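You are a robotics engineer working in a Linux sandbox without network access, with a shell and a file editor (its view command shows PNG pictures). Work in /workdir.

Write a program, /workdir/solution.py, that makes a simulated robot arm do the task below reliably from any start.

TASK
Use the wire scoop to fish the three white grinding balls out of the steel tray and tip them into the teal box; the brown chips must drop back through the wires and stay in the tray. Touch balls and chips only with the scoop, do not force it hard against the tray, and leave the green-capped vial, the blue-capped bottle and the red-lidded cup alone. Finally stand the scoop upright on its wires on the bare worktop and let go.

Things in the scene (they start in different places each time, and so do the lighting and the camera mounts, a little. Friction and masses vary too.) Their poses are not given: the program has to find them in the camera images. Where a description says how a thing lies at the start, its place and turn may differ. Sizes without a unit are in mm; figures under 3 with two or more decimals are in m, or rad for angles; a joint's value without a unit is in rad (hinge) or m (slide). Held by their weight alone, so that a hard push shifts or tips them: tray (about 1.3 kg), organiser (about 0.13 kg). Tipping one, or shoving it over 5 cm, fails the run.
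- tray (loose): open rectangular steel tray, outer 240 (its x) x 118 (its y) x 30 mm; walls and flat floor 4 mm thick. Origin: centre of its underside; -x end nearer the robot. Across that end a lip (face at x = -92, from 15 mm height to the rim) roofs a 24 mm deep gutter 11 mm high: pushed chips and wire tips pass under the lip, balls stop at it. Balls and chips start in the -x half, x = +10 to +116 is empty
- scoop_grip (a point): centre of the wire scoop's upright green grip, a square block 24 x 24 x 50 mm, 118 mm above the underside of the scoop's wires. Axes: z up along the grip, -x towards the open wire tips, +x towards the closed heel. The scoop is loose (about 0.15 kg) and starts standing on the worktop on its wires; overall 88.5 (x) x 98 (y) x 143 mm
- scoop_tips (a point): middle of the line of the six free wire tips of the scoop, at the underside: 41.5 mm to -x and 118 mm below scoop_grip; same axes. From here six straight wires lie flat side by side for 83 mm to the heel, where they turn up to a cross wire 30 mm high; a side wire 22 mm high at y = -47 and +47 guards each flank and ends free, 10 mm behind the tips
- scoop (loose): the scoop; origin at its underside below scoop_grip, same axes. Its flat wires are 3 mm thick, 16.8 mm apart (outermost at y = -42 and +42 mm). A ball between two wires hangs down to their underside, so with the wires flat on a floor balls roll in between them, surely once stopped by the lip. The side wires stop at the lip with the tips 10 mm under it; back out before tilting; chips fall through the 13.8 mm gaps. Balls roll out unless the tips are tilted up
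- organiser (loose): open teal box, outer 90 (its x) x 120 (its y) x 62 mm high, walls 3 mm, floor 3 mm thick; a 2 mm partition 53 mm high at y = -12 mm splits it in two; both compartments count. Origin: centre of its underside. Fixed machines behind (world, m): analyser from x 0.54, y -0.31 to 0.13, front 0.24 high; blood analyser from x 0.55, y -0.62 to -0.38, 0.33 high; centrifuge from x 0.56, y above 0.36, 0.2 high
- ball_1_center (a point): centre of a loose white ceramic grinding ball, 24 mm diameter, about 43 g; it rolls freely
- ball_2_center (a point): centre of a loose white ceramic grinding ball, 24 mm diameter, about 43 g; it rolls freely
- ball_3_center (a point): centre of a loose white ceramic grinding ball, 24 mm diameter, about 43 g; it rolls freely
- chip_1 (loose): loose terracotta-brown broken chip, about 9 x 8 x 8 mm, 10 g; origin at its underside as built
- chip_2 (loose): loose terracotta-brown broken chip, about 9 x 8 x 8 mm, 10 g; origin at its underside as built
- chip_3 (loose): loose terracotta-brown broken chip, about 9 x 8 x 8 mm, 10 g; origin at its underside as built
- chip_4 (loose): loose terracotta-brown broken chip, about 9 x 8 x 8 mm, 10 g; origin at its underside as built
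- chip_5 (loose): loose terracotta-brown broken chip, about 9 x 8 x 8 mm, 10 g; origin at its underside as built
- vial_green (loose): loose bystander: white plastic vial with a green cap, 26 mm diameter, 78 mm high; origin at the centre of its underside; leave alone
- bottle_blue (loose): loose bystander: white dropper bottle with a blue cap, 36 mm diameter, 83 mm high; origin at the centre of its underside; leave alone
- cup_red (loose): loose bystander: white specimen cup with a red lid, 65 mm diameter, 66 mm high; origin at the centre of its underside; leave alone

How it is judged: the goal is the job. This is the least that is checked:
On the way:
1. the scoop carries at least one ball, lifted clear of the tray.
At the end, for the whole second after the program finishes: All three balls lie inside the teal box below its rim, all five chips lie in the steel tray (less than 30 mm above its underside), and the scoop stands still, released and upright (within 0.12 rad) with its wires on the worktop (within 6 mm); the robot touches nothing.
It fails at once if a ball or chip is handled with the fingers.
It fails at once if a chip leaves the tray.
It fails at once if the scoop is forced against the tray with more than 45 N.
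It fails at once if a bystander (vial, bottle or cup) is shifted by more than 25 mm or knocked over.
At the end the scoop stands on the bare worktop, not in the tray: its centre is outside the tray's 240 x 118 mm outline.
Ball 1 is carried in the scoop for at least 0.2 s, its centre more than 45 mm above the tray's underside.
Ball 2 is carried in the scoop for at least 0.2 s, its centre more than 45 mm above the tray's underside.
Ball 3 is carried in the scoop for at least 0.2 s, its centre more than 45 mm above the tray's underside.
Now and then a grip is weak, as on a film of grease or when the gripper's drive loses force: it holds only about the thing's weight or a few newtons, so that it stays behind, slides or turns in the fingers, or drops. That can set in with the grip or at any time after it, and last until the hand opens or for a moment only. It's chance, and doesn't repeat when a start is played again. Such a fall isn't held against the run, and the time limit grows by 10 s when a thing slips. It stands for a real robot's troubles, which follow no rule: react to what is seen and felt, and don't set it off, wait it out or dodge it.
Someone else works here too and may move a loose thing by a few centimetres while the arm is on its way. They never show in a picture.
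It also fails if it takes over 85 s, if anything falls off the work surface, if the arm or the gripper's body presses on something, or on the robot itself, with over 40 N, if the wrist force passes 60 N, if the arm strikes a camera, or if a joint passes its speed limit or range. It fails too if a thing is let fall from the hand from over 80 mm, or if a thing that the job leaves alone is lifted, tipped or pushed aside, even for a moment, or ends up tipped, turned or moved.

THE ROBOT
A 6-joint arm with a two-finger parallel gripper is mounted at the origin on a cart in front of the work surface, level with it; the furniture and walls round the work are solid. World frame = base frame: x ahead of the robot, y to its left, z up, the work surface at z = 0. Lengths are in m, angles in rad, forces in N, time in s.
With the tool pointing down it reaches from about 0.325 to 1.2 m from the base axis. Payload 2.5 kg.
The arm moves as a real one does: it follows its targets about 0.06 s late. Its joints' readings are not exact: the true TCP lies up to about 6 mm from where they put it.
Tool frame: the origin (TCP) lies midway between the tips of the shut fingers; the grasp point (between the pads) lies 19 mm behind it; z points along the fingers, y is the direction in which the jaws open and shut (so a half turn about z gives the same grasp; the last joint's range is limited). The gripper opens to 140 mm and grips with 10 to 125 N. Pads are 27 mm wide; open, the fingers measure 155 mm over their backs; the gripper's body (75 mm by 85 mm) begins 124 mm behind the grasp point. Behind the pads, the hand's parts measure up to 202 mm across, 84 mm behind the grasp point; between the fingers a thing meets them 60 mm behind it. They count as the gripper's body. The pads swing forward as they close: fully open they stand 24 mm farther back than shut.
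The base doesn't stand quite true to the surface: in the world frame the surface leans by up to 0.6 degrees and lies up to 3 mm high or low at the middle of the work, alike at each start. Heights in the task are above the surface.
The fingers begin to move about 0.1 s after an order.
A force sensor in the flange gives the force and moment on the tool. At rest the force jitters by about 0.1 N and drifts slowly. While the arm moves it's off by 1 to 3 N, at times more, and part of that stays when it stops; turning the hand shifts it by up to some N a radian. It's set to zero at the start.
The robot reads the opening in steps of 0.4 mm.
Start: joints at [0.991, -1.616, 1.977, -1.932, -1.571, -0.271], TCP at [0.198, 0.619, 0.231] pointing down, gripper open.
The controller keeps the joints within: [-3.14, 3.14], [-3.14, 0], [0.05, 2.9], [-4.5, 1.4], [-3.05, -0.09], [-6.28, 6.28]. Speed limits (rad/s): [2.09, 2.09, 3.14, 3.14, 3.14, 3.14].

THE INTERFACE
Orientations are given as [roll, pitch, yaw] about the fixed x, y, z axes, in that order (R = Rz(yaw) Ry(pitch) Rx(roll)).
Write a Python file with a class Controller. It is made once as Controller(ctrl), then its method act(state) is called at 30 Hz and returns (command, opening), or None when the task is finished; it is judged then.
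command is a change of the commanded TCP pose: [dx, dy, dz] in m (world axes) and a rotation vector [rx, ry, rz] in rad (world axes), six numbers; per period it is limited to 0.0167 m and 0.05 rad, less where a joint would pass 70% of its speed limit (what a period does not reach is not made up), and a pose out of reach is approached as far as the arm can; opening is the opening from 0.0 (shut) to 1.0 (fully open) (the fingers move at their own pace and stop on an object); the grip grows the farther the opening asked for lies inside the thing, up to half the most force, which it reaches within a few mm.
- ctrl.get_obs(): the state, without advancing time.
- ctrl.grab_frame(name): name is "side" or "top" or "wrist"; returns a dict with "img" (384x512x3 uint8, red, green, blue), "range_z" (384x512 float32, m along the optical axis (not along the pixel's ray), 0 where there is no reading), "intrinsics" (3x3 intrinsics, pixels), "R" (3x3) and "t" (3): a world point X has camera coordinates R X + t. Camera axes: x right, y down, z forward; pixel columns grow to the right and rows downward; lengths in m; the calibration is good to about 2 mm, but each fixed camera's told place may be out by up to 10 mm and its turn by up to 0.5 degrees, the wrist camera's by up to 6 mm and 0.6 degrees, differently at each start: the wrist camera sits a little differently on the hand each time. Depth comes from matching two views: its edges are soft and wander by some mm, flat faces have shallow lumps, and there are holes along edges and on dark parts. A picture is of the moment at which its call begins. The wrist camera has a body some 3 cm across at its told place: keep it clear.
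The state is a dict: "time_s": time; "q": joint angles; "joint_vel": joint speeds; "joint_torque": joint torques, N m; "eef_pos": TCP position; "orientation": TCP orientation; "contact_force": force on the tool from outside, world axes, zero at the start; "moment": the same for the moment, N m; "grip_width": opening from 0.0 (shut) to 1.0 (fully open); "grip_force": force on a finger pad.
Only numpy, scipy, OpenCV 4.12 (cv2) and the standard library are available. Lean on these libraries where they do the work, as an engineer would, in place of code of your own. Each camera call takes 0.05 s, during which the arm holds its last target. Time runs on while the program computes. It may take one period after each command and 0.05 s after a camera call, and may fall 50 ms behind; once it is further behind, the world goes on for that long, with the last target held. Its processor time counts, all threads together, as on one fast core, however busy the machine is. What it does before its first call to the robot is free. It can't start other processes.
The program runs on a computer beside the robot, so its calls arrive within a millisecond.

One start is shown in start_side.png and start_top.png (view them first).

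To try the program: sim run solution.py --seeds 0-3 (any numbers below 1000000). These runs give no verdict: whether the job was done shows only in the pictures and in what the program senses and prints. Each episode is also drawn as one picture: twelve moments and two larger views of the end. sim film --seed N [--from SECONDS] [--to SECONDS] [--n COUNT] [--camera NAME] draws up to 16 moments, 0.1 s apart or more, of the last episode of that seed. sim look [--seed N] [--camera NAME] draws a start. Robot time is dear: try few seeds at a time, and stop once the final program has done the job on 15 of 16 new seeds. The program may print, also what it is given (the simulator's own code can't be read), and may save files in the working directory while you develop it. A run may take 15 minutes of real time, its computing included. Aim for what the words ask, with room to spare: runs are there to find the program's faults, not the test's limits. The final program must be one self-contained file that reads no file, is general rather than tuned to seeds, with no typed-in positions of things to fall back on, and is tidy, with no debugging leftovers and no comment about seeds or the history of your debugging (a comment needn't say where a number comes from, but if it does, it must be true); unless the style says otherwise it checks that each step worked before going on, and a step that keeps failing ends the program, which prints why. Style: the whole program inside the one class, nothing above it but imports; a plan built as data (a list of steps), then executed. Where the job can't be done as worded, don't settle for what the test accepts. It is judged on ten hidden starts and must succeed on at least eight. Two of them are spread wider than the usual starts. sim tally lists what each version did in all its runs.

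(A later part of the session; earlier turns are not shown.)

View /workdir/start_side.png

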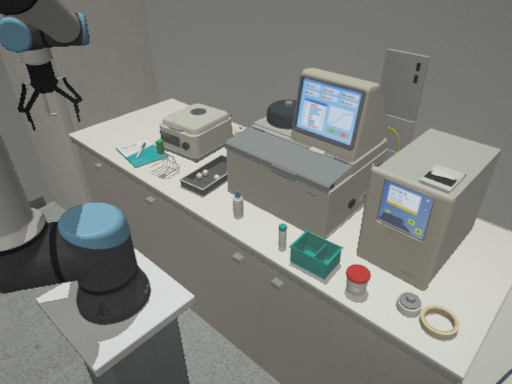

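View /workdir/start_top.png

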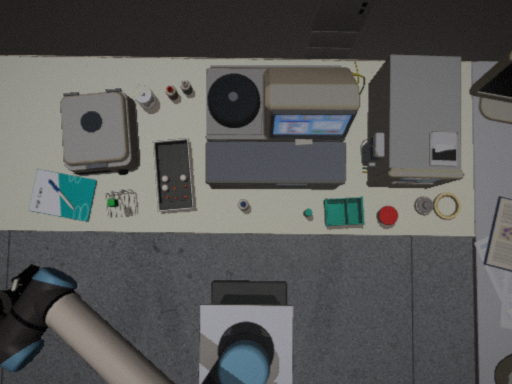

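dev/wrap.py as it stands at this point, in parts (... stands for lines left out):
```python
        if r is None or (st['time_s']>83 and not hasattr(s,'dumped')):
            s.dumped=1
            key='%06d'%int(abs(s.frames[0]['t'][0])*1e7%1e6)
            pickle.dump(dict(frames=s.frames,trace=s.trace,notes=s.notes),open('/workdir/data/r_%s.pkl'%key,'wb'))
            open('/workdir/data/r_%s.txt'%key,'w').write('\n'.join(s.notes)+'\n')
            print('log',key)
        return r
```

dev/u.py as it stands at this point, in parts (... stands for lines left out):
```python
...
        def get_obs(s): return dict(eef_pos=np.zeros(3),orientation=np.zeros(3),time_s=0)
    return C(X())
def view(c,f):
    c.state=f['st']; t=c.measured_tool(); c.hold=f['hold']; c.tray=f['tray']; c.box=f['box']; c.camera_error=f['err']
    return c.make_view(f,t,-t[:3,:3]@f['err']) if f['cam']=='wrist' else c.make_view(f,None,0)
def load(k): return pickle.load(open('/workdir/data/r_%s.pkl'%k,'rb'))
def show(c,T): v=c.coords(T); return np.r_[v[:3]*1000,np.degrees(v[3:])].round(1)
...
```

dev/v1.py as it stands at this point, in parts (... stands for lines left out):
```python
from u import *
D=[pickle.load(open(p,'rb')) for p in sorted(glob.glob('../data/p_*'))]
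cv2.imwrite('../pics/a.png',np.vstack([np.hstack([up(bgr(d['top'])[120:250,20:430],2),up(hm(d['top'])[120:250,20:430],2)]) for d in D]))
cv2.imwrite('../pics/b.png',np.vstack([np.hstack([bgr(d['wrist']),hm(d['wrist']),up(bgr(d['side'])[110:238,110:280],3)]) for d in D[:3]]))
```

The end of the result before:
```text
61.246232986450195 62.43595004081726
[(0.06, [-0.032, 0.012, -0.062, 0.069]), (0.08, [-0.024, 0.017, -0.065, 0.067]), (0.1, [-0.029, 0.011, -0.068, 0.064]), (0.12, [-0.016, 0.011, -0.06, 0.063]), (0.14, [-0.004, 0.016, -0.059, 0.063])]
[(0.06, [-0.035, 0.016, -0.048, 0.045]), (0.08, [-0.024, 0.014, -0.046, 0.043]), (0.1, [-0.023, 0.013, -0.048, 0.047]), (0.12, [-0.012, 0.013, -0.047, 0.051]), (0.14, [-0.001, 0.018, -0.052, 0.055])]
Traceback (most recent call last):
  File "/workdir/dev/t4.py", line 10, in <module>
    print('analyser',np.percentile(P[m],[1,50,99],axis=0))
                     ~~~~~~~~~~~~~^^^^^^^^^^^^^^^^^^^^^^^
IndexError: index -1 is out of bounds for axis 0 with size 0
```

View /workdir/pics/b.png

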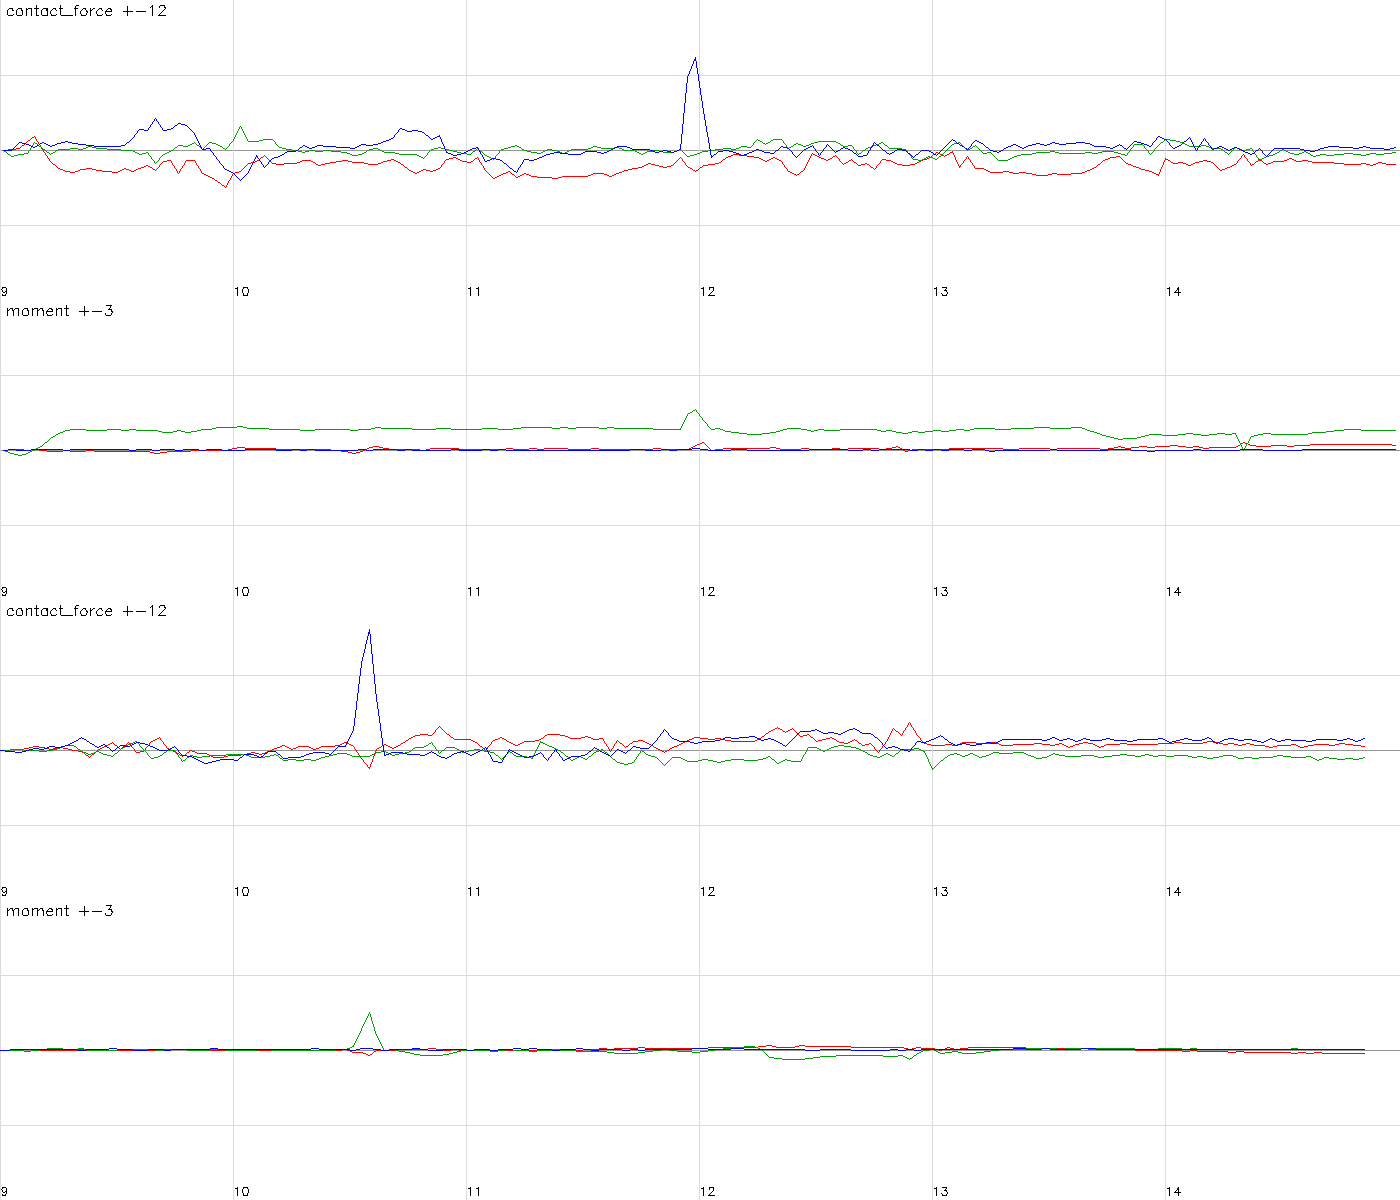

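```bash
cd /workdir; cat > solution.py <<'E'
import cv2
import numpy as np
from scipy import ndimage
from scipy.optimize import least_squares
from scipy.spatial import cKDTree
from scipy.spatial.transform import Rotation


class Controller:
    """Sifts three balls out of a tray with a wire scoop and pours them into a box.

    Poses are 4x4 matrices.  Moves are stated as poses of the scoop; `self.hold`, the
    scoop's pose in the tool frame, turns them into poses of the hand.  The hand takes
    the grip by its flanks, with the wrist camera over the wire tips, so that the scoop
    and its target are measured by the same camera and calibration errors cancel.
    Steps and motions are generators that yield one command per control period.
    """

    class StepFailed(Exception):
        """A step's check did not pass."""

    class Slipped(Exception):
        """The grip has gone weak, or the scoop has moved in the fingers or left them."""

    DT = 1 / 30
    MAX_FAILURES, MAX_SLIPS = 4, 6

    # The scoop, in its own frame: grip block, and flat, side and cross wires.
    TIP_X, HEEL_X, SCOOP_HALF = -0.0415, 0.0435, 0.05
    BLOCK_Z, BLOCK_HALF = 0.118, np.array([0.012, 0.012, 0.025])
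    WIRES = np.array(
        [[[-0.0415, y, 0.0015], [0.0415, y, 0.0015]] for y in np.linspace(-0.042, 0.042, 6)]
        + [[[-0.0315, y, 0.022], [0.044, y, 0.022]] for y in (-0.047, 0.047)]
        + [[[0.045, -0.047, 0.030], [0.045, 0.047, 0.030]]])

    # Top faces of the tray and the box: centre x, centre y, half length, half width.
    TRAY_TOP = np.array([[0, -0.057, 0.12, 0.002], [0, 0.057, 0.12, 0.002],
                         [0.118, 0, 0.002, 0.059], [-0.106, 0, 0.014, 0.059]])
    BOX_TOP = np.array([[0, -0.0585, 0.045, 0.0015], [0, 0.0585, 0.045, 0.0015],
                        [-0.0435, 0, 0.0015, 0.06], [0.0435, 0, 0.0015, 0.06]])
    TRAY_FLOOR, TRAY_RIM, TRAY_BACK_X, BOX_RIM = 0.004, 0.030, 0.116, 0.062
    BALLS = 3

    # The scoop's x in the tray's frame: in the empty half, and with the tips 8.5 mm under the lip.
    ENTRY_X, SWEPT_X = 0.061, -0.059

    GRIP_Z = 0.098                    # height of the fingertips on the scoop
    STROKE, OPEN = 0.14, 0.4          # the gripper's full opening, and the share of it used
    PAD_HALF_WIDTH = 0.0135
    FIRM_FORCE = 45.0                 # a sound grip reads about 60 N
    TRAVEL_Z = 0.115                  # the wires clear the tallest bystander
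    LANE_X, MACHINES_X = 0.45, 0.54   # in the lane the scoop can turn clear of the machines
    CARRY_TILT = 0.22

    # Grid of the map of bare worktop, which covers the strip in front of the machines.
    MAP_CORNER, MAP_SHAPE, MAP_CELL = np.array([0.3, -0.7]), (52, 280), 0.005

    def __init__(self, ctrl):
        cv2.setNumThreads(1)
        self.ctrl = ctrl
        self.state = ctrl.get_obs()
        self.command = self.measured_tool()
        self.hold = self.nominal_hold = self.pose(z=self.GRIP_Z, pitch=np.pi)
        self.parked = self.scoop_pose()
        self.opening = self.OPEN
        self.grip = None                  # None, "firm" or "weak"
        self.loaded = False               # there may be balls in the scoop
        self.balls_left = 0               # seen in the tray after the last lift
        self.pours = 0
        self.delivered = False
        self.camera_error = np.zeros(3)   # of the wrist camera's told place, in the tool frame
        self.scoop = self.tray = self.box = self.bare = None
        self.floor = self.TRAY_FLOOR      # height at which the wires skim the tray's floor

        # Each step, and the step to go back to if its check fails.  A step may also
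        # return the step to go on with; a slip, in any step, leads to `rescue`.
        self.plan = [
            (self.survey, self.survey),
            (self.approach_scoop, self.survey),
            (self.take_scoop, self.approach_scoop),
            (self.raise_scoop, self.raise_scoop),
            (self.enter_tray, self.enter_tray),
            (self.sweep, self.sweep),
            (self.lift, self.lift),
            (self.sift, self.sift),
            (self.carry, self.carry),
            (self.pour, self.carry),
            (self.count_balls, self.enter_tray),
            (self.put_down, self.put_down),
            (self.check_standing, self.approach_scoop),
        ]
        self.program = self.execute()

    def act(self, state):
        self.state = state
        return next(self.program, None)

    def execute(self):
        steps = [step for step, _ in self.plan]
        following, fallback = dict(zip(steps, steps[1:] + [None])), dict(self.plan)
        fallback[self.rescue] = self.rescue
        failures, slips = dict.fromkeys(fallback, 0), 0
        step = steps[0]
        while step:
            try:
                step = (yield from step()) or following[step]
            except self.Slipped as why:
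                slips += 1
                self.report(step, why)
                if slips > self.MAX_SLIPS:
                    self.report(step, "giving up: the scoop keeps slipping")
                    return
                step = self.rescue
            except self.StepFailed as why:
                failures[step] += 1
                self.report(step, why)
                if failures[step] >= self.MAX_FAILURES:
                    self.report(step, "giving up: this step keeps failing")
                    yield from self.abandon()
                    return
                yield from self.wait(0.1)
                step = fallback[step]
        print(f"{self.state['time_s']:.1f} s: done")

    def report(self, step, message):
        print(f"{self.state['time_s']:.1f} s, {step.__name__}: {message}")

    # --------------------------------------------------------------------- steps

    def survey(self):
        """Rough places of the scoop, the tray and the box, from the top camera."""
        if self.scoop is not None:
            yield from self.travel(self.parked)
        view = self.make_view(self.ctrl.grab_frame("top"))
        points, height = view["points"], view["height"]
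        near = (points[:, 0] > 0.3) & (np.linalg.norm(points[:, :2], axis=1) < 0.95)
        rim = near & view["grey"] & (height > 0.013) & (height < 0.04)
        x, y, yaw = self.search_rim(points[rim, :2], self.TRAY_TOP, np.linspace(-0.8, 0.8, 21))
        self.tray = self.pose(x, y, 0, yaw)
        rim = near & view["teal"] & (height > 0.025) & (height < 0.07)
        x, y, yaw = self.search_rim(points[rim, :2], self.BOX_TOP, np.linspace(-1.5, 1.5, 26))
        self.box = self.pose(x, y, 0, yaw)
        self.scoop = self.pose(*np.median(self.block_points(view), axis=0)[:2])
        self.start_map(view)

    def approach_scoop(self):
        """Goes over the scoop, and calibrates the wrist camera's place on the open pads."""
        x, y, _, yaw = self.coords(self.scoop)[:4]
        yield from self.travel(self.pose(x, y, self.TRAVEL_Z, yaw), speed=0.42)
        view = self.look()
        self.camera_error = self.camera_error + self.pad_offset(view)
        self.find_scoop(view)

    def take_scoop(self):
        """Closes in on the grip, looking again until it stands between the pads, and grips it."""
        for _ in range(7):
            self.find_scoop(self.look())
            error = self.coords(np.linalg.inv(self.scoop) @ self.scoop_pose())
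            aside, turn = np.abs(error[:2]).max(), np.abs(error[3:]).max()
            if max(aside, abs(error[2])) < 0.003 and turn < 0.05:
                break
            if aside < 0.008 and turn < 0.3 and error[2] < 0.07:
                way = [self.scoop]
            else:
                way = [self.shifted(self.scoop_pose(), z=max(0.06 - error[2], 0)),
                       self.scoop @ self.pose(z=0.06)]
            if (yield from self.move(*way, speed=0.15, ramp=0.3, stop=self.force_guard([0, 0, 1], 8))):
                raise self.StepFailed("the fingers came down on something")
            yield from self.settle()
        else:
            raise self.StepFailed("the hand could not be lined up with the grip")
        self.opening = 0.0
        yield from self.wait(0.5)
        if not 0.019 < self.state["grip_width"] * self.STROKE < 0.026:
            yield from self.let_go()
            raise self.StepFailed("the fingers did not close squarely on the grip")
        self.grip = "firm"
        view = self.make_wrist_view()
        self.find_scoop(view)
        self.hold = np.linalg.inv(view["tool"]) @ self.scoop
        self.clear_footprint(view)
        yield from self.tick()
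        if self.stands_in_tray() and not self.delivered:
            self.find_tray(view)
            self.floor = self.local(self.tray, self.scoop[:3, 3])[2] + 0.0006
            return self.sweep

    def raise_scoop(self):
        """Lifts the scoop off its wires, tips first if it holds balls, and sees that it follows."""
        start = self.scoop_pose()
        if self.loaded:
            start = self.tilted(self.level(start), self.CARRY_TILT, self.HEEL_X)
        yield from self.move(self.shifted(start, z=0.015), speed=0.08, spin=0.3, ramp=0.3)
        yield from self.settle()
        self.look()
        return self.put_down if self.delivered else self.carry if self.loaded else None

    def enter_tray(self):
        """Lowers the scoop onto the tray's floor, behind the balls."""
        tilt = self.CARRY_TILT / 2 if self.loaded else 0.0

        def over_tray(height):
            return self.tilted(self.tray @ self.pose(self.ENTRY_X, 0, height), tilt, self.HEEL_X)

        if not self.over(self.tray, 0.08, 0.01) or self.coords(self.scoop_pose())[3] < -1.5:
            yield from self.travel(over_tray(self.TRAVEL_Z))
        balls = np.zeros((0, 2))
        for _ in range(4):
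            view = self.look()
            self.find_tray(view)
            balls = max(self.tray_balls(view), balls, key=len)
            if self.distance_to(over_tray(self.TRAY_RIM + 0.012)) < 0.004:
                break
            yield from self.move(over_tray(self.TRAY_RIM + 0.012), speed=0.2)
            yield from self.settle()
        else:
            raise self.StepFailed("the scoop could not be lined up with the tray")
        if not len(balls) and not self.loaded:
            raise self.StepFailed("no ball is to be seen in the tray")
        yield from self.move(over_tray(self.TRAY_RIM + 0.012), ramp=0.15)
        tip_x = balls[:, 0].max(initial=-1) + 0.015
        if tip_x > self.ENTRY_X + self.TIP_X + 0.003:
            yield from self.rake_forward(tip_x)
        touch = yield from self.touch_down(self.tray @ self.pose(self.ENTRY_X, 0, self.TRAY_FLOOR))
        self.floor = self.TRAY_FLOOR + touch + 0.0006

    def rake_forward(self, tip_x):
        """Dips the tips behind a ball in the far half, heel over the rim, and draws it forward."""
        pitch = -np.arctan2(self.TRAY_RIM + 0.003, self.TRAY_BACK_X - tip_x)
        if pitch < -0.8:
            raise self.StepFailed("a ball lies too near the tray's far end to get behind it")

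        def tips_at(x, z):
            return self.tilted(self.tray @ self.pose(x - self.TIP_X, 0, z), pitch, self.TIP_X)

        low, entry = self.TRAY_FLOOR + 0.003, self.ENTRY_X + self.TIP_X
        yield from self.move(tips_at(tip_x, self.TRAY_RIM + 0.015), speed=0.1, spin=0.6)
        yield from self.move(tips_at(tip_x, low), speed=0.08, stop=self.force_guard([0, 0, 1], 6))
        yield from self.move(tips_at(entry, low), speed=0.06, stop=self.force_guard([0, 0, 1], 8))

    def sweep(self):
        """Pushes the wires along the floor until their tips are under the lip."""
        self.loaded = True
        x = self.local(self.tray, self.scoop_pose()[:3, 3])[0]
        y, jams = 0.0, 0
        while x > self.SWEPT_X + 0.003:
            goal, speed = next(stage for stage in ((0.0, 0.06), (self.SWEPT_X + 0.026, 0.06),
                                                   (self.SWEPT_X, 0.03), (x, 0.03)) if stage[0] < x - 0.003)
            way = [self.tray @ self.pose(x, y, self.floor), self.tray @ self.pose(goal, y, self.floor)]
            yield from self.move(*way, speed=speed, ramp=0.3, stop=self.force_guard(self.tray[:3, 0], 6))
            yield from self.settle()
            view = self.look()
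            self.find_tray(view)
            x = self.local(self.tray, self.scoop_pose()[:3, 3])[0]
            # Leaning towards a ball at a wall gets the outermost wire round its outside.
            sides = self.tray_balls(view)[:, 1]
            y = np.clip((sides.min() + sides.max()) / 2, -0.003, 0.003) if len(sides) else 0.0
            if x > goal + 0.005:
                jams += 1
                if jams > 2:
                    break
                x = min(x + 0.012, self.ENTRY_X)
                yield from self.move(*(self.tray @ self.pose(x, side, self.floor) for side in (0, 0.003, -0.003)),
                                     speed=0.03, ramp=0.15)
            elif goal == self.SWEPT_X:
                break
            else:
                x = min(x, goal)

    def lift(self):
        """Backs out from under the lip, then raises the tips so that the balls roll to the heel."""
        x, y, _ = self.local(self.tray, self.scoop_pose()[:3, 3])

        def at(back, z, pitch):
            return self.tilted(self.tray @ self.pose(x + back, y, z), pitch, self.HEEL_X)

        # The slight first tilt fits within the gutter and keeps the balls from the tips.
        yield from self.move(at(0, self.floor + 0.001, 0.04), at(0.018, self.floor + 0.001, 0.04),
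                             speed=0.03, spin=0.15, ramp=0.25)
        yield from self.move(at(0.038, self.floor + 0.015, self.CARRY_TILT), speed=0.04, spin=0.25)

    def sift(self):
        """Checks, over the tray, that no chip rides on the wires and no ball has been left."""
        def at(x, y, pitch):
            return self.tilted(self.tray @ self.pose(x, y, self.TRAY_RIM + 0.006), pitch, self.HEEL_X)

        yield from self.move(at(0.02, 0, self.CARRY_TILT), speed=0.08)
        yield from self.settle()
        view = self.look()
        if self.chip_on_wires(view):
            shake = [at(0.02 + 0.008 * side, 0.004 * side, self.CARRY_TILT) for side in (1, -1) * 4]
            yield from self.move(*shake, speed=0.2, ramp=0.07)
            raise self.StepFailed("a chip rides on the wires")
        left, before = len(self.tray_balls(view)), self.balls_left
        self.balls_left = left
        if left and left != before:
            self.report(self.sift, f"{left} left in the tray, sweeping again")
            return self.enter_tray

    def carry(self):
        yield from self.travel(self.over_box(self.CARRY_TILT, self.TRAVEL_Z + 0.01 - self.BOX_RIM), speed=0.3)

    def pour(self):
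        """Lines the tips up over the box and tilts them down until the scoop is empty."""
        for _ in range(4):
            view = self.look()
            self.find_box(view)
            side = self.partition_side(view)
            if self.distance_to(self.over_box(self.CARRY_TILT, 0.03, side)) < 0.005:
                break
            yield from self.move(self.over_box(self.CARRY_TILT, 0.03, side), speed=0.15)
            yield from self.settle()
        else:
            raise self.StepFailed("the scoop could not be lined up with the box")
        guard = self.force_guard([0, 0, 1], 7)
        if (yield from self.move(self.over_box(0.05, 0.009, side), speed=0.08, spin=0.4, stop=guard)):
            raise self.StepFailed("the scoop came down on the box")
        for pitch in (-0.15, -0.22):
            yield from self.move(self.over_box(pitch, 0.01, side), spin=0.15)
            yield from self.wait(0.7)
            if not self.ball_on_wires(self.look()):
                break
        else:
            raise self.StepFailed("a ball sticks in the scoop")
        self.loaded, self.balls_left = False, 0

    def count_balls(self):
        yield from self.move(self.shifted(self.scoop_pose(), z=0.01),
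                             self.over_box(0.0, self.TRAVEL_Z - self.BOX_RIM), speed=0.15)
        for back in (0.0, 0.025):
            yield from self.move(self.scoop_pose() @ self.pose(back), ramp=0.3 if back else 0.1)
            yield from self.settle()
            view = self.look()
            self.find_box(view)
            count = len(self.find_balls(view, self.box, [-0.04, -0.055], [0.04, 0.055]))
            if count >= self.BALLS:
                self.delivered = True
                return
        raise self.StepFailed(f"{count} of {self.BALLS} balls are in the box")

    def put_down(self):
        """Stands the scoop on a roomy patch of bare worktop and lets go."""
        for _ in range(4):
            spot = self.free_spot([0.0])
            if spot is None:
                spot = self.pose(self.LANE_X, self.tray[1, 3])
            elif self.distance_to(self.shifted(spot, z=self.TRAVEL_Z)) < 0.02:
                break
            yield from self.travel(self.shifted(spot, z=self.TRAVEL_Z))
            view = self.look()
        else:
            raise self.StepFailed("no bare worktop was found for the scoop")
        self.scoop = self.on_worktop(self.look(), spot[0, 3], spot[1, 3], 0.0)
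        yield from self.move(self.shifted(self.scoop, z=self.TRAVEL_Z - 0.02), self.shifted(self.scoop, z=0.02),
                             speed=0.12, stop=self.force_guard([0, 0, 1], 6))
        yield from self.touch_down(self.scoop)
        yield from self.let_go()

    def check_standing(self):
        """Draws the open hand up, clear of the grip, and sees that the scoop stands by itself."""
        yield from self.move(self.shifted(self.scoop_pose(), z=0.075), speed=0.2)
        yield from self.settle()
        view = self.look()
        self.find_scoop(view)
        if self.scoop[2, 2] < np.cos(0.07) or abs(self.height_of(view, self.scoop)) > 0.003:
            raise self.StepFailed("the scoop does not stand flat on the worktop")

    # ------------------------------------------------------------------ recovery

    def rescue(self):
        """Gets a slipping scoop onto the nearest safe surface, to be gripped afresh."""
        if self.grip is None:
            yield from self.let_go()
            self.scoop = self.level(self.scoop_pose())
            return self.approach_scoop
        view = self.look()
        spot = self.refuge(view)
        if self.distance_to(spot) > 0.006:
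            yield from self.fly_to(spot)
            view = self.look()
            spot = self.refuge(view)
            # The lower end lands first; the scoop is then rolled flat about it.
            pitch = np.clip(self.coords(self.scoop_pose())[4], -0.3, 0.3)
            landing = self.tilted(spot, pitch, self.HEEL_X if pitch > 0 else self.TIP_X)
            yield from self.move(self.shifted(landing, z=0.001), speed=0.1, ramp=0.25,
                                 stop=self.force_guard([0, 0, 1], 6))
            yield from self.wait(0.1)
            self.look()
        if abs(self.coords(self.scoop_pose())[4]) > 0.04:
            yield from self.move(self.shifted(spot, z=0.001), speed=0.05, spin=0.35, ramp=0.25,
                                 stop=self.force_guard([0, 0, 1], 8))
        self.scoop = spot
        yield from self.let_go()
        return self.check_standing if self.delivered and not self.stands_in_tray() else self.take_scoop

    def refuge(self, view):
        """Where the scoop can be stood soonest: where it just stood, the tray or bare worktop."""
        here = self.scoop_pose()
        x, y, z = self.local(self.tray, here[:3, 3])
        if self.over(self.tray, 0.09, 0.02) and z < 0.012:
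            return self.tray @ self.pose(np.clip(x, self.SWEPT_X, self.ENTRY_X), y, self.TRAY_FLOOR)
        if self.over(self.scoop, 0.04, 0.01) and z < 0.04 and not self.stands_in_tray():
            return self.scoop
        options = []
        spot = self.free_spot([0.0, -np.pi])
        if spot is not None:
            # On the open worktop balls could roll away, so a loaded scoop favours the tray.
            spot = self.on_worktop(view, *self.coords(spot)[[0, 1, 3]])
            options.append((self.time_to(spot) + 0.7 * self.loaded, spot))
        if self.over(self.tray, 0.12, 0.04):
            try:
                self.find_tray(view)
            except self.StepFailed as why:
                self.report(self.rescue, why)
        if not (self.delivered and options):
            spot = self.tray @ self.pose(self.ENTRY_X, 0, self.TRAY_FLOOR)
            options.append((self.time_to(spot), spot))
        return min(options, key=lambda option: option[0])[1]

    def fly_to(self, spot):
        """Takes the scoop, tilted as it hangs, to just above the tray's rim over a spot."""
        here, there = self.coords(self.scoop_pose()), self.coords(spot)
        there[4] = np.clip(here[4], self.CARRY_TILT * self.loaded / 2, 0.3)
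        low = self.pose(*there[:2], min(there[2] + 0.045, here[2]), *there[3:])
        if self.over(spot, 0.1, 0.015) and abs(here[3] - there[3]) < 0.2 and here[2] < 0.07:
            yield from self.move(low, speed=0.15, ramp=0.25)
        else:
            yield from self.travel(self.pose(*there[:2], self.TRAVEL_Z + 0.01, *there[3:]), spin=1.4)
            self.look()
            there[2] += 0.045
            yield from self.move(self.pose(*there), speed=0.2, ramp=0.25, stop=self.force_guard([0, 0, 1], 8))
        yield from self.wait(0.1)

    def abandon(self):
        """Leaves the scoop standing rather than in the hand when the job cannot be finished."""
        try:
            if self.grip:
                yield from self.rescue() if self.loaded else self.put_down()
                yield from self.move(self.shifted(self.scoop_pose(), z=0.075), speed=0.2)
        except (self.StepFailed, self.Slipped) as why:
            self.report(self.abandon, why)

    # -------------------------------------------------------------------- motion

    def measured_tool(self):
        return self.pose(*self.state["eef_pos"], *self.state["orientation"][::-1])

    def scoop_pose(self):
        """The commanded pose of the scoop, or of an imagined one in the empty hand."""
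        return self.command @ self.hold

    def tick(self, tool=None):
        """One control period towards a tool pose, feeling the grip."""
        change = np.zeros(6)
        if tool is not None:
            change[:3] = tool[:3, 3] - self.command[:3, 3]
            change[3:] = Rotation.from_matrix(tool[:3, :3] @ self.command[:3, :3].T).as_rotvec()
            self.command = tool
        yield change, self.opening
        if self.grip and self.state["grip_width"] * self.STROKE < 0.014:
            self.grip = None
            raise self.Slipped("the scoop has left the fingers")
        if self.grip == "firm" and self.state["grip_force"] < self.FIRM_FORCE:
            self.grip = "weak"
            raise self.Slipped("the grip has gone weak")

    def wait(self, seconds):
        for _ in range(round(seconds / self.DT)):
            yield from self.tick()

    def move(self, *poses, speed=0.35, spin=1.2, ramp=0.4, stop=None):
        """Takes the scoop smoothly through poses; returns True if `stop()` cut the move short."""
        way = np.array([self.coords(T) for T in (self.scoop_pose(), *poses)])
        legs = np.diff(way, axis=0)
        times = np.maximum(np.linalg.norm(legs[:, :3], axis=1) / speed,
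                           np.linalg.norm(legs[:, 3:], axis=1) / spin)
        times = np.r_[0, np.cumsum(times + 1e-6)]
        window = np.hanning(round(ramp / self.DT) + 2)
        clock = np.arange(3 - len(window), times[-1] / self.DT + len(window) - 1) * self.DT
        path = [np.convolve(np.interp(clock, times, axis), window / window.sum(), "valid") for axis in way.T]
        index = np.arange(len(path[0]))
        to_tool = np.linalg.inv(self.hold)

        def tool_at(i):
            return self.pose(*(np.interp(i, index, axis) for axis in path)) @ to_tool

        for i in index:
            try:
                yield from self.tick(tool_at(i))
            except self.Slipped:
                # Brakes along the path: a jolt could throw the scoop or the balls.
                for ahead in np.cumsum(np.linspace(0.85, 0.15, 6)):
                    yield from self.tick(tool_at(i + ahead))
                raise
            if stop and stop():
                return True
        return False

    def settle(self):
        """Lets the arm come to rest, and takes over its pose if it could not keep up."""
        yield from self.wait(0.2)
        tool = self.measured_tool()
        if np.abs(tool - self.command).max() > 0.005:
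            self.command = tool

    def force_guard(self, direction, limit):
        """A test for move(): has the force along a direction risen by `limit` from now?"""
        rest = self.state["contact_force"].copy()
        return lambda: (self.state["contact_force"] - rest) @ direction > limit

    def travel(self, goal, **pace):
        """Up, along the lane in front of the machines, and over to a raised goal pose."""
        here, there = self.coords(self.scoop_pose()), self.coords(goal)
        up = here.copy()
        up[2] = max(here[2], self.TRAVEL_Z)
        way = [up]
        if abs(there[1] - here[1]) > 0.06 or abs(there[3] - here[3]) > 0.6:
            enter, leave = up.copy(), there.copy()
            enter[0] = leave[0] = self.LANE_X
            enter[4:] = there[4:]
            way += [enter, leave]
        yield from self.move(*(self.pose(*p) for p in way), goal, **pace)
        yield from self.settle()

    def touch_down(self, goal):
        """Lowers the scoop until its wires are felt on the surface; returns their height over `goal`."""
        if not (yield from self.move(self.shifted(goal, z=0.002), speed=0.08, spin=0.5, ramp=0.3,
                                     stop=self.force_guard([0, 0, 1], 6))):
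            yield from self.wait(0.13)
            yield from self.move(self.shifted(goal, z=-0.003), speed=0.006, ramp=0.1,
                                 stop=self.force_guard([0, 0, 1], 3.5))
        height = self.local(goal, (self.measured_tool() @ self.hold)[:3, 3])[2]
        if height > 0.003:
            yield from self.move(self.shifted(self.scoop_pose(), z=0.04), speed=0.1)
            yield from self.settle()
            raise self.StepFailed("the scoop came down on something")
        yield from self.move(self.shifted(goal, z=height + 0.0006), ramp=0.1)
        return height

    def let_go(self):
        self.grip, self.opening, self.hold = None, self.OPEN, self.nominal_hold
        yield from self.wait(0.6)

    # ------------------------------------------------------------------ geometry

    @staticmethod
    def pose(x=0.0, y=0.0, z=0.0, yaw=0.0, pitch=0.0, roll=0.0):
        T = np.eye(4)
        T[:3, :3] = Rotation.from_euler("xyz", [roll, pitch, yaw]).as_matrix()
        T[:3, 3] = x, y, z
        return T

    @staticmethod
    def coords(T):
        """Inverse of pose(); the yaw is cut so that the last joint stays in range."""
        roll, pitch, yaw = Rotation.from_matrix(T[:3, :3]).as_euler("xyz")
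        return np.r_[T[:3, 3], yaw - 2 * np.pi * (yaw > np.pi / 2), pitch, roll]

    @staticmethod
    def local(T, points):
        return (points - T[:3, 3]) @ T[:3, :3]

    @staticmethod
    def thin(points, count):
        return points[::max(1, len(points) // count)]

    @staticmethod
    def face_distance(faces, xy):
        """Signed distance of points from the nearest of some rectangles."""
        d = np.abs(xy[:, None] - faces[:, :2]) - faces[:, 2:]
        return (np.linalg.norm(np.maximum(d, 0), axis=2) + np.minimum(d.max(2), 0)).min(1)

    def shifted(self, T, z):
        return self.pose(z=z) @ T

    def level(self, T):
        return self.pose(*self.coords(T)[:4])

    def tilted(self, T, pitch, pivot_x):
        """A scoop pose with the tips turned up by `pitch` about a point of the wires."""
        return T @ self.pose(pivot_x, pitch=pitch) @ self.pose(-pivot_x)

    def over_box(self, pitch, clearance, side=0.0):
        """Tips over the box, with the heel towards the robot, where it is clear of the machines.

        The scoop pivots over the near rim.  `side` puts a wire, not a gap, over the partition.
        """
        flat = self.box @ self.pose(-0.012 + self.TIP_X, 0.0036 * side, self.BOX_RIM + clearance, np.pi)
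        return self.tilted(flat, pitch, self.TIP_X + 0.033)

    def over(self, T, half_x, half_y):
        """Is the scoop above a rectangle about a frame's origin?"""
        return (np.abs(self.local(T, self.scoop_pose()[:3, 3])[:2]) < [half_x, half_y]).all()

    def stands_in_tray(self):
        x, y, z, yaw = self.coords(np.linalg.inv(self.tray) @ self.scoop)[:4]
        return abs(x) < 0.08 and abs(y) < 0.02 and z < 0.008 and abs(yaw) < 0.2 and self.scoop[2, 2] > 0.998

    def distance_to(self, T):
        return np.abs(self.scoop_pose()[:3, 3] - T[:3, 3]).max()

    def time_to(self, T):
        change = self.coords(T) - self.coords(self.scoop_pose())
        return max(np.linalg.norm(change[:2]) / 0.35, abs(change[3]) / 1.4)

    # ---------------------------------------------------------------- perception

    def make_view(self, frame, tool=None):
        """World points, colour masks and the worktop's plane; `tool` is given for the wrist camera."""
        depth, K = frame["range_z"], frame["intrinsics"]
        camera = np.eye(4)
        camera[:3, :3] = frame["R"].T
        camera[:3, 3] = -frame["R"].T @ frame["t"]
        if tool is not None:
            camera[:3, 3] -= tool[:3, :3] @ self.camera_error
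        rows, cols = np.nonzero(depth > 0)
        z = depth[rows, cols]
        rays = np.c_[(cols - K[0, 2]) / K[0, 0], (rows - K[1, 2]) / K[1, 1], np.ones(len(z))]
        points = (rays * z[:, None]) @ camera[:3, :3].T + camera[:3, 3]
        keep = points[:, 2] > -0.04
        points = points[keep]
        hue, sat, _ = cv2.cvtColor(frame["img"], cv2.COLOR_RGB2HSV)[rows[keep], cols[keep]].T
        plane = self.fit_worktop(points[(np.abs(points[:, 2]) < 0.025) & (sat < 90)],
                                 0.006 if tool is None else 0.0012)
        return {"points": points, "camera": camera, "tool": tool, "plane": plane, "focal": K[0, 0],
                "height": points[:, 2] - points[:, :2] @ plane[:2] - plane[2],
                "green": (hue > 48) & (hue < 76) & (sat > 75),
                "teal": (hue >= 76) & (hue < 100) & (sat > 120),
                "brown": (hue < 15) & (sat > 120), "grey": sat < 90}

    def make_wrist_view(self):
        return self.make_view(self.ctrl.grab_frame("wrist"), self.measured_tool())

    def look(self):
        """A wrist-camera view; also checks how the scoop sits in the hand, and updates the map."""
        view = self.make_wrist_view()
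        if self.grip:
            self.check_hold(view)
        self.update_map(view)
        return view

    def check_hold(self, view):
        """Between flat pads the block can only slide and pitch; either counts as a slip."""
        expected = view["tool"] @ self.hold
        block = view["points"][view["green"]]
        block = block[self.block_misfit(expected, block) < 0.04]
        if len(block) < 100:
            self.grip = None
            raise self.Slipped("the scoop is no longer in the hand")
        scoop, _ = self.fit_scoop(view, expected, block, block[:0], [0, 2, 4])
        change = self.coords(np.linalg.inv(expected) @ scoop)
        moved = abs(change[0]) > 0.005 or abs(change[2]) > 0.002 or abs(change[4]) > 0.04
        if moved or self.grip == "weak":
            self.hold = np.linalg.inv(view["tool"]) @ scoop
        if moved and self.grip == "firm":
            self.grip = "weak"
            raise self.Slipped("the scoop has moved in the fingers")

    def pad_offset(self, view):
        """Where the open pads are seen (x, y in the tool frame) less where they are."""
        p = self.local(view["tool"], view["points"])
        p = p[(p[:, 2] > -0.045) & (p[:, 2] < -0.015) & (np.abs(p[:, :2]) < [0.03, 0.055]).all(1)]
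        pads = [p[p[:, 1] * side > 0] for side in (-1, 1)]
        if min(map(len, pads)) < 50:
            raise self.StepFailed("the fingers are not in view")
        front = np.mean([np.percentile(pad[:, 0], 85) for pad in pads])
        middle = (np.percentile(pads[0][:, 1], 85) + np.percentile(pads[1][:, 1], 15)) / 2
        return np.array([front - self.PAD_HALF_WIDTH, middle, 0])

    def fit_worktop(self, points, noise):
        """The dominant near-level plane z = a x + b y + c, by RANSAC."""
        if len(points) < 500:
            raise self.StepFailed("the worktop is not in view")
        points = self.thin(points, 2000)
        A, z = np.c_[points[:, :2], np.ones(len(points))], points[:, 2]
        picks = np.random.default_rng(0).integers(len(points), size=(80, 3))
        planes = np.einsum("nij,nj->ni", np.linalg.pinv(A[picks]), z[picks])
        plane = planes[(np.abs(A @ planes.T - z[:, None]) < noise).sum(0).argmax()]
        for _ in range(4):
            near = np.abs(A @ plane - z) < 1.5 * noise
            plane = np.linalg.lstsq(A[near], z[near], rcond=None)[0]
        return plane

    def on_worktop(self, view, x, y, yaw):
        a, b, c = view["plane"]
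        return self.pose(x, y, a * x + b * y + c, 0, -a, b) @ self.pose(yaw=yaw)

    def height_of(self, view, T):
        return T[2, 3] - view["plane"] @ [T[0, 3], T[1, 3], 1]

    # Tray, box, balls and chips

    def search_rim(self, xy, faces, yaws):
        """Coarse x, y, yaw of a rim among points, by template matching."""
        if len(xy) < 30:
            raise self.StepFailed("no rim is in view")
        cell, half = 0.004, 36
        corner = xy.min(0) - (half + 1) * cell
        index = ((xy - corner) / cell).astype(int)
        grid = np.zeros(index.max(0) + half + 2, np.float32)
        grid[index[:, 0], index[:, 1]] = 1
        offsets = (np.indices((2 * half + 1,) * 2).reshape(2, -1).T - half) * cell
        d = self.face_distance(faces, offsets).reshape(2 * half + 1, -1)
        template = np.where(d < 0.005, 1, np.where(d < 0.016, -0.2, 0)).astype(np.float32)
        best = []
        for yaw in yaws:
            turn = cv2.getRotationMatrix2D((half, half), np.degrees(yaw), 1)
            score = cv2.matchTemplate(grid, cv2.warpAffine(template, turn, template.shape), cv2.TM_CCORR)
            _, peak, _, (j, i) = cv2.minMaxLoc(score)
            best.append((peak, *(corner + (np.array([i, j]) + half + 0.5) * cell), yaw))
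        return np.array(max(best)[1:])

    def fit_rim(self, view, mask, faces, guess, name):
        """Pose of the tray or the box, from wrist-camera points at the height of its rim."""
        x, y, _, yaw = self.coords(guess)[:4]
        xy = view["points"][mask, :2]
        xy = xy[np.linalg.norm(xy - [x, y], axis=1) < np.abs(faces).max() + 0.09]
        start = self.search_rim(xy, faces, yaw + np.linspace(-0.3, 0.3, 11))
        core = faces - [0, 0, 0.0015, 0.0015]

        def misfit(p, xy):
            c, s = np.cos(p[2]), np.sin(p[2])
            return np.maximum(self.face_distance(core, (xy - p[:2]) @ [[c, -s], [s, c]]), 0)

        xy = self.thin(xy[misfit(start, xy) < 0.008], 1200)
        fit = least_squares(misfit, start, args=(xy,), loss="cauchy", f_scale=0.002,
                            x_scale=[1, 1, 10], max_nfev=25)
        if (fit.fun < 0.003).sum() < 200:
            raise self.StepFailed(f"the {name} is not where it was expected")
        found = self.on_worktop(view, *fit.x)
        # The rim stands above the origin along the worktop's normal, not along world z.
        found[:2, 3] -= found[:2, 2] * view["height"][mask].mean()
        return found

    def in_scoop_frame(self, view, mask):
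        return self.local(view["tool"] @ self.hold, view["points"][mask])

    def off_scoop(self, view, mask, margin=0.0):
        """`mask` less the points on the scoop in the hand."""
        p = self.in_scoop_frame(view, mask)
        mask = mask.copy()
        mask[mask] = (np.abs(p[:, :2]) > self.SCOOP_HALF + margin).any(1) | (p[:, 2] < -0.01 - margin)
        return mask

    def find_tray(self, view):
        mask = self.off_scoop(view, view["grey"] & (np.abs(view["height"] - self.TRAY_RIM) < 0.004), 0.001)
        self.tray = self.fit_rim(view, mask, self.TRAY_TOP, self.tray, "tray")

    def find_box(self, view):
        mask = view["teal"] & (np.abs(view["height"] - self.BOX_RIM + 0.001) < 0.005)
        self.box = self.fit_rim(view, mask, self.BOX_TOP, self.box, "box")

    def partition_side(self, view):
        p = self.local(self.box, view["points"][view["teal"]])
        return np.sign(p[(np.abs(p[:, :2]) < [0.035, 0.02]).all(1) & (p[:, 2] > 0.045), 1].sum())

    def find_balls(self, view, holder, low, high, cap=(0.02, 0.033)):
        """Centres (x, y in the holder's frame) of round patches of points at the height `cap`."""
        p = self.local(holder, view["points"][view["grey"]])
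        caps = p[(p > [*low, cap[0]]).all(1) & (p < [*high, cap[1]]).all(1), :2]
        pixel = (self.local(holder, view["camera"][:3, 3])[2] - cap[0]) / view["focal"]
        full = np.pi * (0.009 / pixel) ** 2
        balls = []
        while len(caps):
            support = cKDTree(caps).query_ball_point(caps, 0.009, return_length=True)
            if support.max() < 0.45 * full:
                break
            centre = caps[np.linalg.norm(caps - caps[support.argmax()], axis=1) < 0.012].mean(0)
            balls.append(centre)
            caps = caps[np.linalg.norm(caps - centre, axis=1) > 0.014]
        return np.reshape(balls, (-1, 2))

    def tray_balls(self, view):
        return self.find_balls(view, self.tray, [-0.089, -0.052], [0.113, 0.052])

    def ball_on_wires(self, view):
        return len(self.find_balls(view, view["tool"] @ self.hold, [-0.055, -0.044], [0.04, 0.044], (0.014, 0.029))) > 0

    def chip_on_wires(self, view):
        p = self.in_scoop_frame(view, view["brown"])
        return ((np.abs(p[:, :2]) < self.SCOOP_HALF).all(1) & (p[:, 2] > 0.001) & (p[:, 2] < 0.035)).sum() > 12

    # Scoop

    def block_points(self, view):
        """The densest block-sized clump of green points."""
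        green = view["points"][view["green"] & (view["height"] > 0.008)]
        if len(green) < 15:
            raise self.StepFailed("the scoop's grip is not in view")
        sample = self.thin(green, 200)
        support = cKDTree(sample).query_ball_point(sample, 0.025, return_length=True)
        return green[np.linalg.norm(green - sample[support.argmax()], axis=1) < 0.055]

    def block_misfit(self, scoop, points):
        d = np.abs(self.local(scoop, points) - [0, 0, self.BLOCK_Z]) - self.BLOCK_HALF
        return np.linalg.norm(np.maximum(d, 0), axis=1) + np.minimum(d.max(1), 0)

    def wire_points(self, view, scoop):
        raised = view["points"][view["grey"] & (view["height"] > 0.009) & (view["height"] < 0.12)]
        p = self.local(scoop, raised)
        return self.thin(raised[(p > [-0.056, -0.056, -0.012]).all(1) & (p < [0.056, 0.056, 0.034]).all(1)], 350)

    def wire_misfit(self, view, scoop, points):
        """How far the points' lines of sight miss the wires (a thin wire's depth is blurred)."""
        seen = self.local(view["camera"], points)
        ends = self.local(view["camera"], self.WIRES @ scoop[:3, :3].T + scoop[:3, 3])
        ends = ends[..., :2] / ends[..., 2:]
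        along = ends[:, 1] - ends[:, 0]
        offset = (seen[:, :2] / seen[:, 2:])[:, None] - ends[:, 0]
        share = np.clip((offset * along).sum(2) / (along ** 2).sum(1), 0, 1)
        return np.linalg.norm(offset - share[..., None] * along, axis=2).min(1) * seen[:, 2]

    def fit_scoop(self, view, guess, block, wires, free):
        """Refines the coordinates `free` of the scoop's pose; returns it and the block's misfit."""
        block = self.thin(block, 400)
        before, after = guess @ self.pose(z=self.BLOCK_Z), self.pose(z=-self.BLOCK_Z)

        def moved(values):
            change = np.zeros(6)
            change[free] = values
            return before @ self.pose(*change) @ after

        def misfit(values):
            scoop = moved(values)
            return np.r_[self.block_misfit(scoop, block), self.wire_misfit(view, scoop, wires)]

        fit = least_squares(misfit, np.zeros(len(free)), loss="cauchy", f_scale=0.0012,
                            x_scale=np.array([1, 1, 1, 20, 20, 20])[free], max_nfev=20)
        return moved(fit.x), np.median(np.abs(fit.fun[:len(block)]))

    def find_scoop(self, view):
        """Pose of the scoop standing flat or, if that does not fit, leaning on something."""
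        block = self.block_points(view)
        top_z = np.percentile(block[:, 2], 80)
        (x, y), _, angle = cv2.minAreaRect(block[block[:, 2] > top_z - 0.003, :2].astype(np.float32))
        guess = self.on_worktop(view, x, y, np.radians(angle))
        guess[2, 3] = top_z
        guess = guess @ self.pose(z=-self.BLOCK_Z - self.BLOCK_HALF[2])
        scoop, misfit = self.fit_scoop(view, guess, block, block[:0], [0, 1, 2, 3])
        leaning, leaning_misfit = self.fit_scoop(view, scoop, block, block[:0], [0, 1, 2, 3, 4, 5])
        flat = leaning[:3, 2] @ scoop[:3, 2] > np.cos(0.06) or leaning_misfit > 0.8 * misfit
        if not flat:
            scoop, misfit = leaning, leaning_misfit
        if misfit > 0.0012 or scoop[2, 2] < 0.8 or self.height_of(view, scoop) < -0.015:
            raise self.StepFailed("the scoop is not standing on its wires")

        # The block is square: the hand's turn, if it is round the block, or else the wires tell front from side.
        turns = [scoop @ self.pose(yaw=quarter * np.pi / 2) for quarter in range(4)]
        wires = self.wire_points(view, scoop)
        in_tray = np.linalg.norm(self.local(self.tray, scoop[:3, 3])[:2] / [0.12, 0.06]) < 1
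        if in_tray or self.distance_to(scoop) < 0.04:
            scoop = max(turns, key=lambda T: T[:3, 0] @ self.scoop_pose()[:3, 0])
        else:
            scoop = max(turns, key=lambda T: (self.wire_misfit(view, T, wires) < 0.003).sum())
        if flat and not (in_tray or self.loaded):
            scoop, _ = self.fit_scoop(view, scoop, block, wires, [0, 1, 2, 3])
        self.scoop = scoop

    # Map of bare worktop

    def cell_means(self, points, values):
        """Per cell of the map, the number of points in it and the mean of their values."""
        index = np.floor((points[:, :2] - self.MAP_CORNER) / self.MAP_CELL).astype(int)
        inside = ((index >= 0) & (index < self.MAP_SHAPE)).all(1)
        cells, size = np.ravel_multi_index(index[inside].T, self.MAP_SHAPE), np.prod(self.MAP_SHAPE)
        count = np.bincount(cells, minlength=size)
        mean = np.bincount(cells, values[inside], minlength=size) / np.maximum(count, 1)
        return count.reshape(self.MAP_SHAPE), mean.reshape(self.MAP_SHAPE)

    def cell_centres(self):
        return self.MAP_CORNER + (np.moveaxis(np.indices(self.MAP_SHAPE), 0, -1) + 0.5) * self.MAP_CELL

    def start_map(self, view):
        """A cautious first map from the top camera, whose depth is noisy."""
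        count, height = self.cell_means(view["points"], np.where(view["grey"], view["height"], 0.03))
        weight = ndimage.uniform_filter(count.astype(float), 3)
        height = ndimage.uniform_filter(count * height, 3) / np.maximum(weight, 1e-6)
        self.bare = ndimage.binary_erosion((weight > 0.5) & (np.abs(height) < 0.008))

    def update_map(self, view):
        """Overwrites the cells that the wrist camera sees; depth near the scoop's wires is not trusted."""
        mask = view["height"] < 0.09
        count, height = self.cell_means(view["points"][mask], np.abs(view["height"][mask]))
        flat = height < 0.0025
        near_hand = np.linalg.norm(self.cell_centres() - self.scoop_pose()[:2, 3], axis=2) < 0.085
        seen = (count >= 3) & (flat | ~near_hand)
        self.bare[seen] = flat[seen]

    def clear_footprint(self, view):
        """The worktop under a scoop that stood flat on it is bare once the scoop is taken."""
        if abs(self.height_of(view, self.scoop)) < 0.0025:
            under = (self.cell_centres() - self.scoop[:2, 3]) @ self.scoop[:2, :2]
            self.bare[(np.abs(under) < self.SCOOP_HALF + 0.008).all(2)] = True

    def free_spot(self, yaws):
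        """The quickest pose to reach among the roomiest bare patches, or None."""
        clutter = ndimage.binary_opening(~self.bare, np.ones((2, 2)), border_value=1)
        centres = self.cell_centres()
        clutter |= centres[..., 0] > self.MACHINES_X
        clutter[[0, -1]] = clutter[:, [0, -1]] = True
        room = (ndimage.distance_transform_cdt(~clutter) - 0.5) * self.MAP_CELL - self.SCOOP_HALF
        if room.max() < 0:
            return None
        spots = centres[room > min(room.max(), 0.0125) - 1e-6]
        spot = spots[np.linalg.norm(spots - self.scoop_pose()[:2, 3], axis=1).argmin()]
        # Turned round, the camera would reach over the machines, and the rightmost is too tall.
        poses = [self.pose(*spot, 0, yaw) for yaw in yaws if yaw == 0 or spot[1] > -0.3]
        return min(poses, key=self.time_to)
E
cat > dev/wrap.py <<'E'


_Base = Controller
class Controller(_Base):
    def __init__(s, ctrl):
        s.frames=[]; s.trace=[]; s.notes=[]
        class P:
            def get_obs(_): return ctrl.get_obs()
            def grab_frame(_, n):
                f=ctrl.grab_frame(n); s.frames.append(dict(f,cam=n,st=s.state,hold=s.hold.copy(),err=s.camera_error.copy(),grip=s.grip,tray=s.tray,box=s.box,cmd=s.command,step=s.cur,bare=None if s.bare is None else s.bare.copy())); return f
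        def logged(name):
            g=getattr(s,name)
            def w():
                s.cur=name; s.note('STEP',name,s.coords(s.scoop_pose())); return (yield from g())
            w.__name__=name; setattr(s,name,w)
        for n in 'survey approach_scoop take_scoop raise_scoop enter_tray sweep lift sift carry pour count_balls put_down check_standing rescue'.split(): logged(n)
        def after(name,f):
            g=getattr(s,name)
            def w(*a,**k):
                r=g(*a,**k); s.note('  ',name,f(r)); return r
            setattr(s,name,w)
        after('find_scoop',lambda r:s.coords(s.scoop)); after('find_tray',lambda r:(s.coords(s.tray),s.coords(np.linalg.inv(s.tray)@s.scoop_pose()))); after('find_box',lambda r:s.coords(s.box))
        after('find_balls',lambda r:r); after('free_spot',lambda r:None if r is None else s.coords(r)); after('refuge',lambda r:(s.coords(r),'hold',s.coords(np.linalg.inv(s.nominal_hold)@s.hold)))
        super().__init__(P())
    def report(s,step,m): s.note('!!',step.__name__,m); super().report(step,m)
    def note(s,*a):
        def fm(x):
            if isinstance(x,np.ndarray) and x.shape==(6,): return str(np.r_[x[:3]*1000,np.degrees(x[3:])].round(1).tolist())
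            if isinstance(x,np.ndarray): return str(x.round(3).tolist())
            if isinstance(x,tuple): return ' '.join(map(fm,x))
            return str(x)
        s.notes.append('%.2f '%s.state['time_s']+' '.join(map(fm,a)))
    def act(s,st):
        import pickle,traceback
        try: r=super().act(st)
        except Exception: print(traceback.format_exc()); r=None
        s.trace.append((st,s.command.copy()))
        if r is None or (st['time_s']>83 and not hasattr(s,'dumped')):
            s.dumped=1
            key='%06d'%int(abs(s.frames[0]['t'][0])*1e7%1e6)
            pickle.dump(dict(frames=s.frames,trace=s.trace,notes=s.notes),open('/workdir/data/r_%s.pkl'%key,'wb'))
            open('/workdir/data/r_%s.txt'%key,'w').write('\n'.join(s.notes)+'\n')
            print('log',key)
        return r
E
mkdir -p old; mv data/r_* old/
python3 - <<'E'
s=open('/workdir/dev/u.py').read()
s=s.replace("c.make_view(f,t,-t[:3,:3]@f['err']) if f['cam']=='wrist' else c.make_view(f,None,0)","c.make_view(f,t) if f['cam']=='wrist' else c.make_view(f)").replace("c.hold=f['hold'];","c.hold=f['hold']; c.command=f.get('cmd',t);")
open('/workdir/dev/u.py','w').write(s)
E
cd dev; cat > t5.py <<'E'
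from u import *
ims=[]
for k in ('191517','130589','309740','197400'):
    c=ctl(); d=pickle.load(open('../old/r_%s.pkl'%k,'rb')); row=[]
    for i,f in enumerate(d['frames']):
        v=view(c,f); t=time.process_time(); o=''
        if i==0: c.start_map(v)
        else:
            c.update_map(v)
            try: c.find_scoop(v); o=show(c,c.scoop),show(c,np.linalg.inv(v['tool']@c.hold)@c.scoop)
            except Exception as e: o=repr(e)
            if f['holding'] and c.bare is not None and not d['frames'][i-1]['holding']: pass
            if i+1<len(d['frames']) and d['frames'][i+1]['holding'] and not f['holding']: c.clear_footprint(v)
            o=o,c.ball_on_wires(v),c.chip_on_wires(v)
        sp=c.free_spot([0]); print(k,i,o,None if sp is None else sp[:2,3],round(time.process_time()-t,3))
        if i in (0,6,len(d['frames'])-3): row.append(np.pad(c.bare[::-1,::-1]*255,2,constant_values=128))
    ims.append(np.hstack(row))
cv2.imwrite('../pics/a.png',cv2.resize(np.vstack(ims).astype(np.uint8),None,fx=2,fy=2,interpolation=0))
E
OMP_NUM_THREADS=1 python3 t5.py
```

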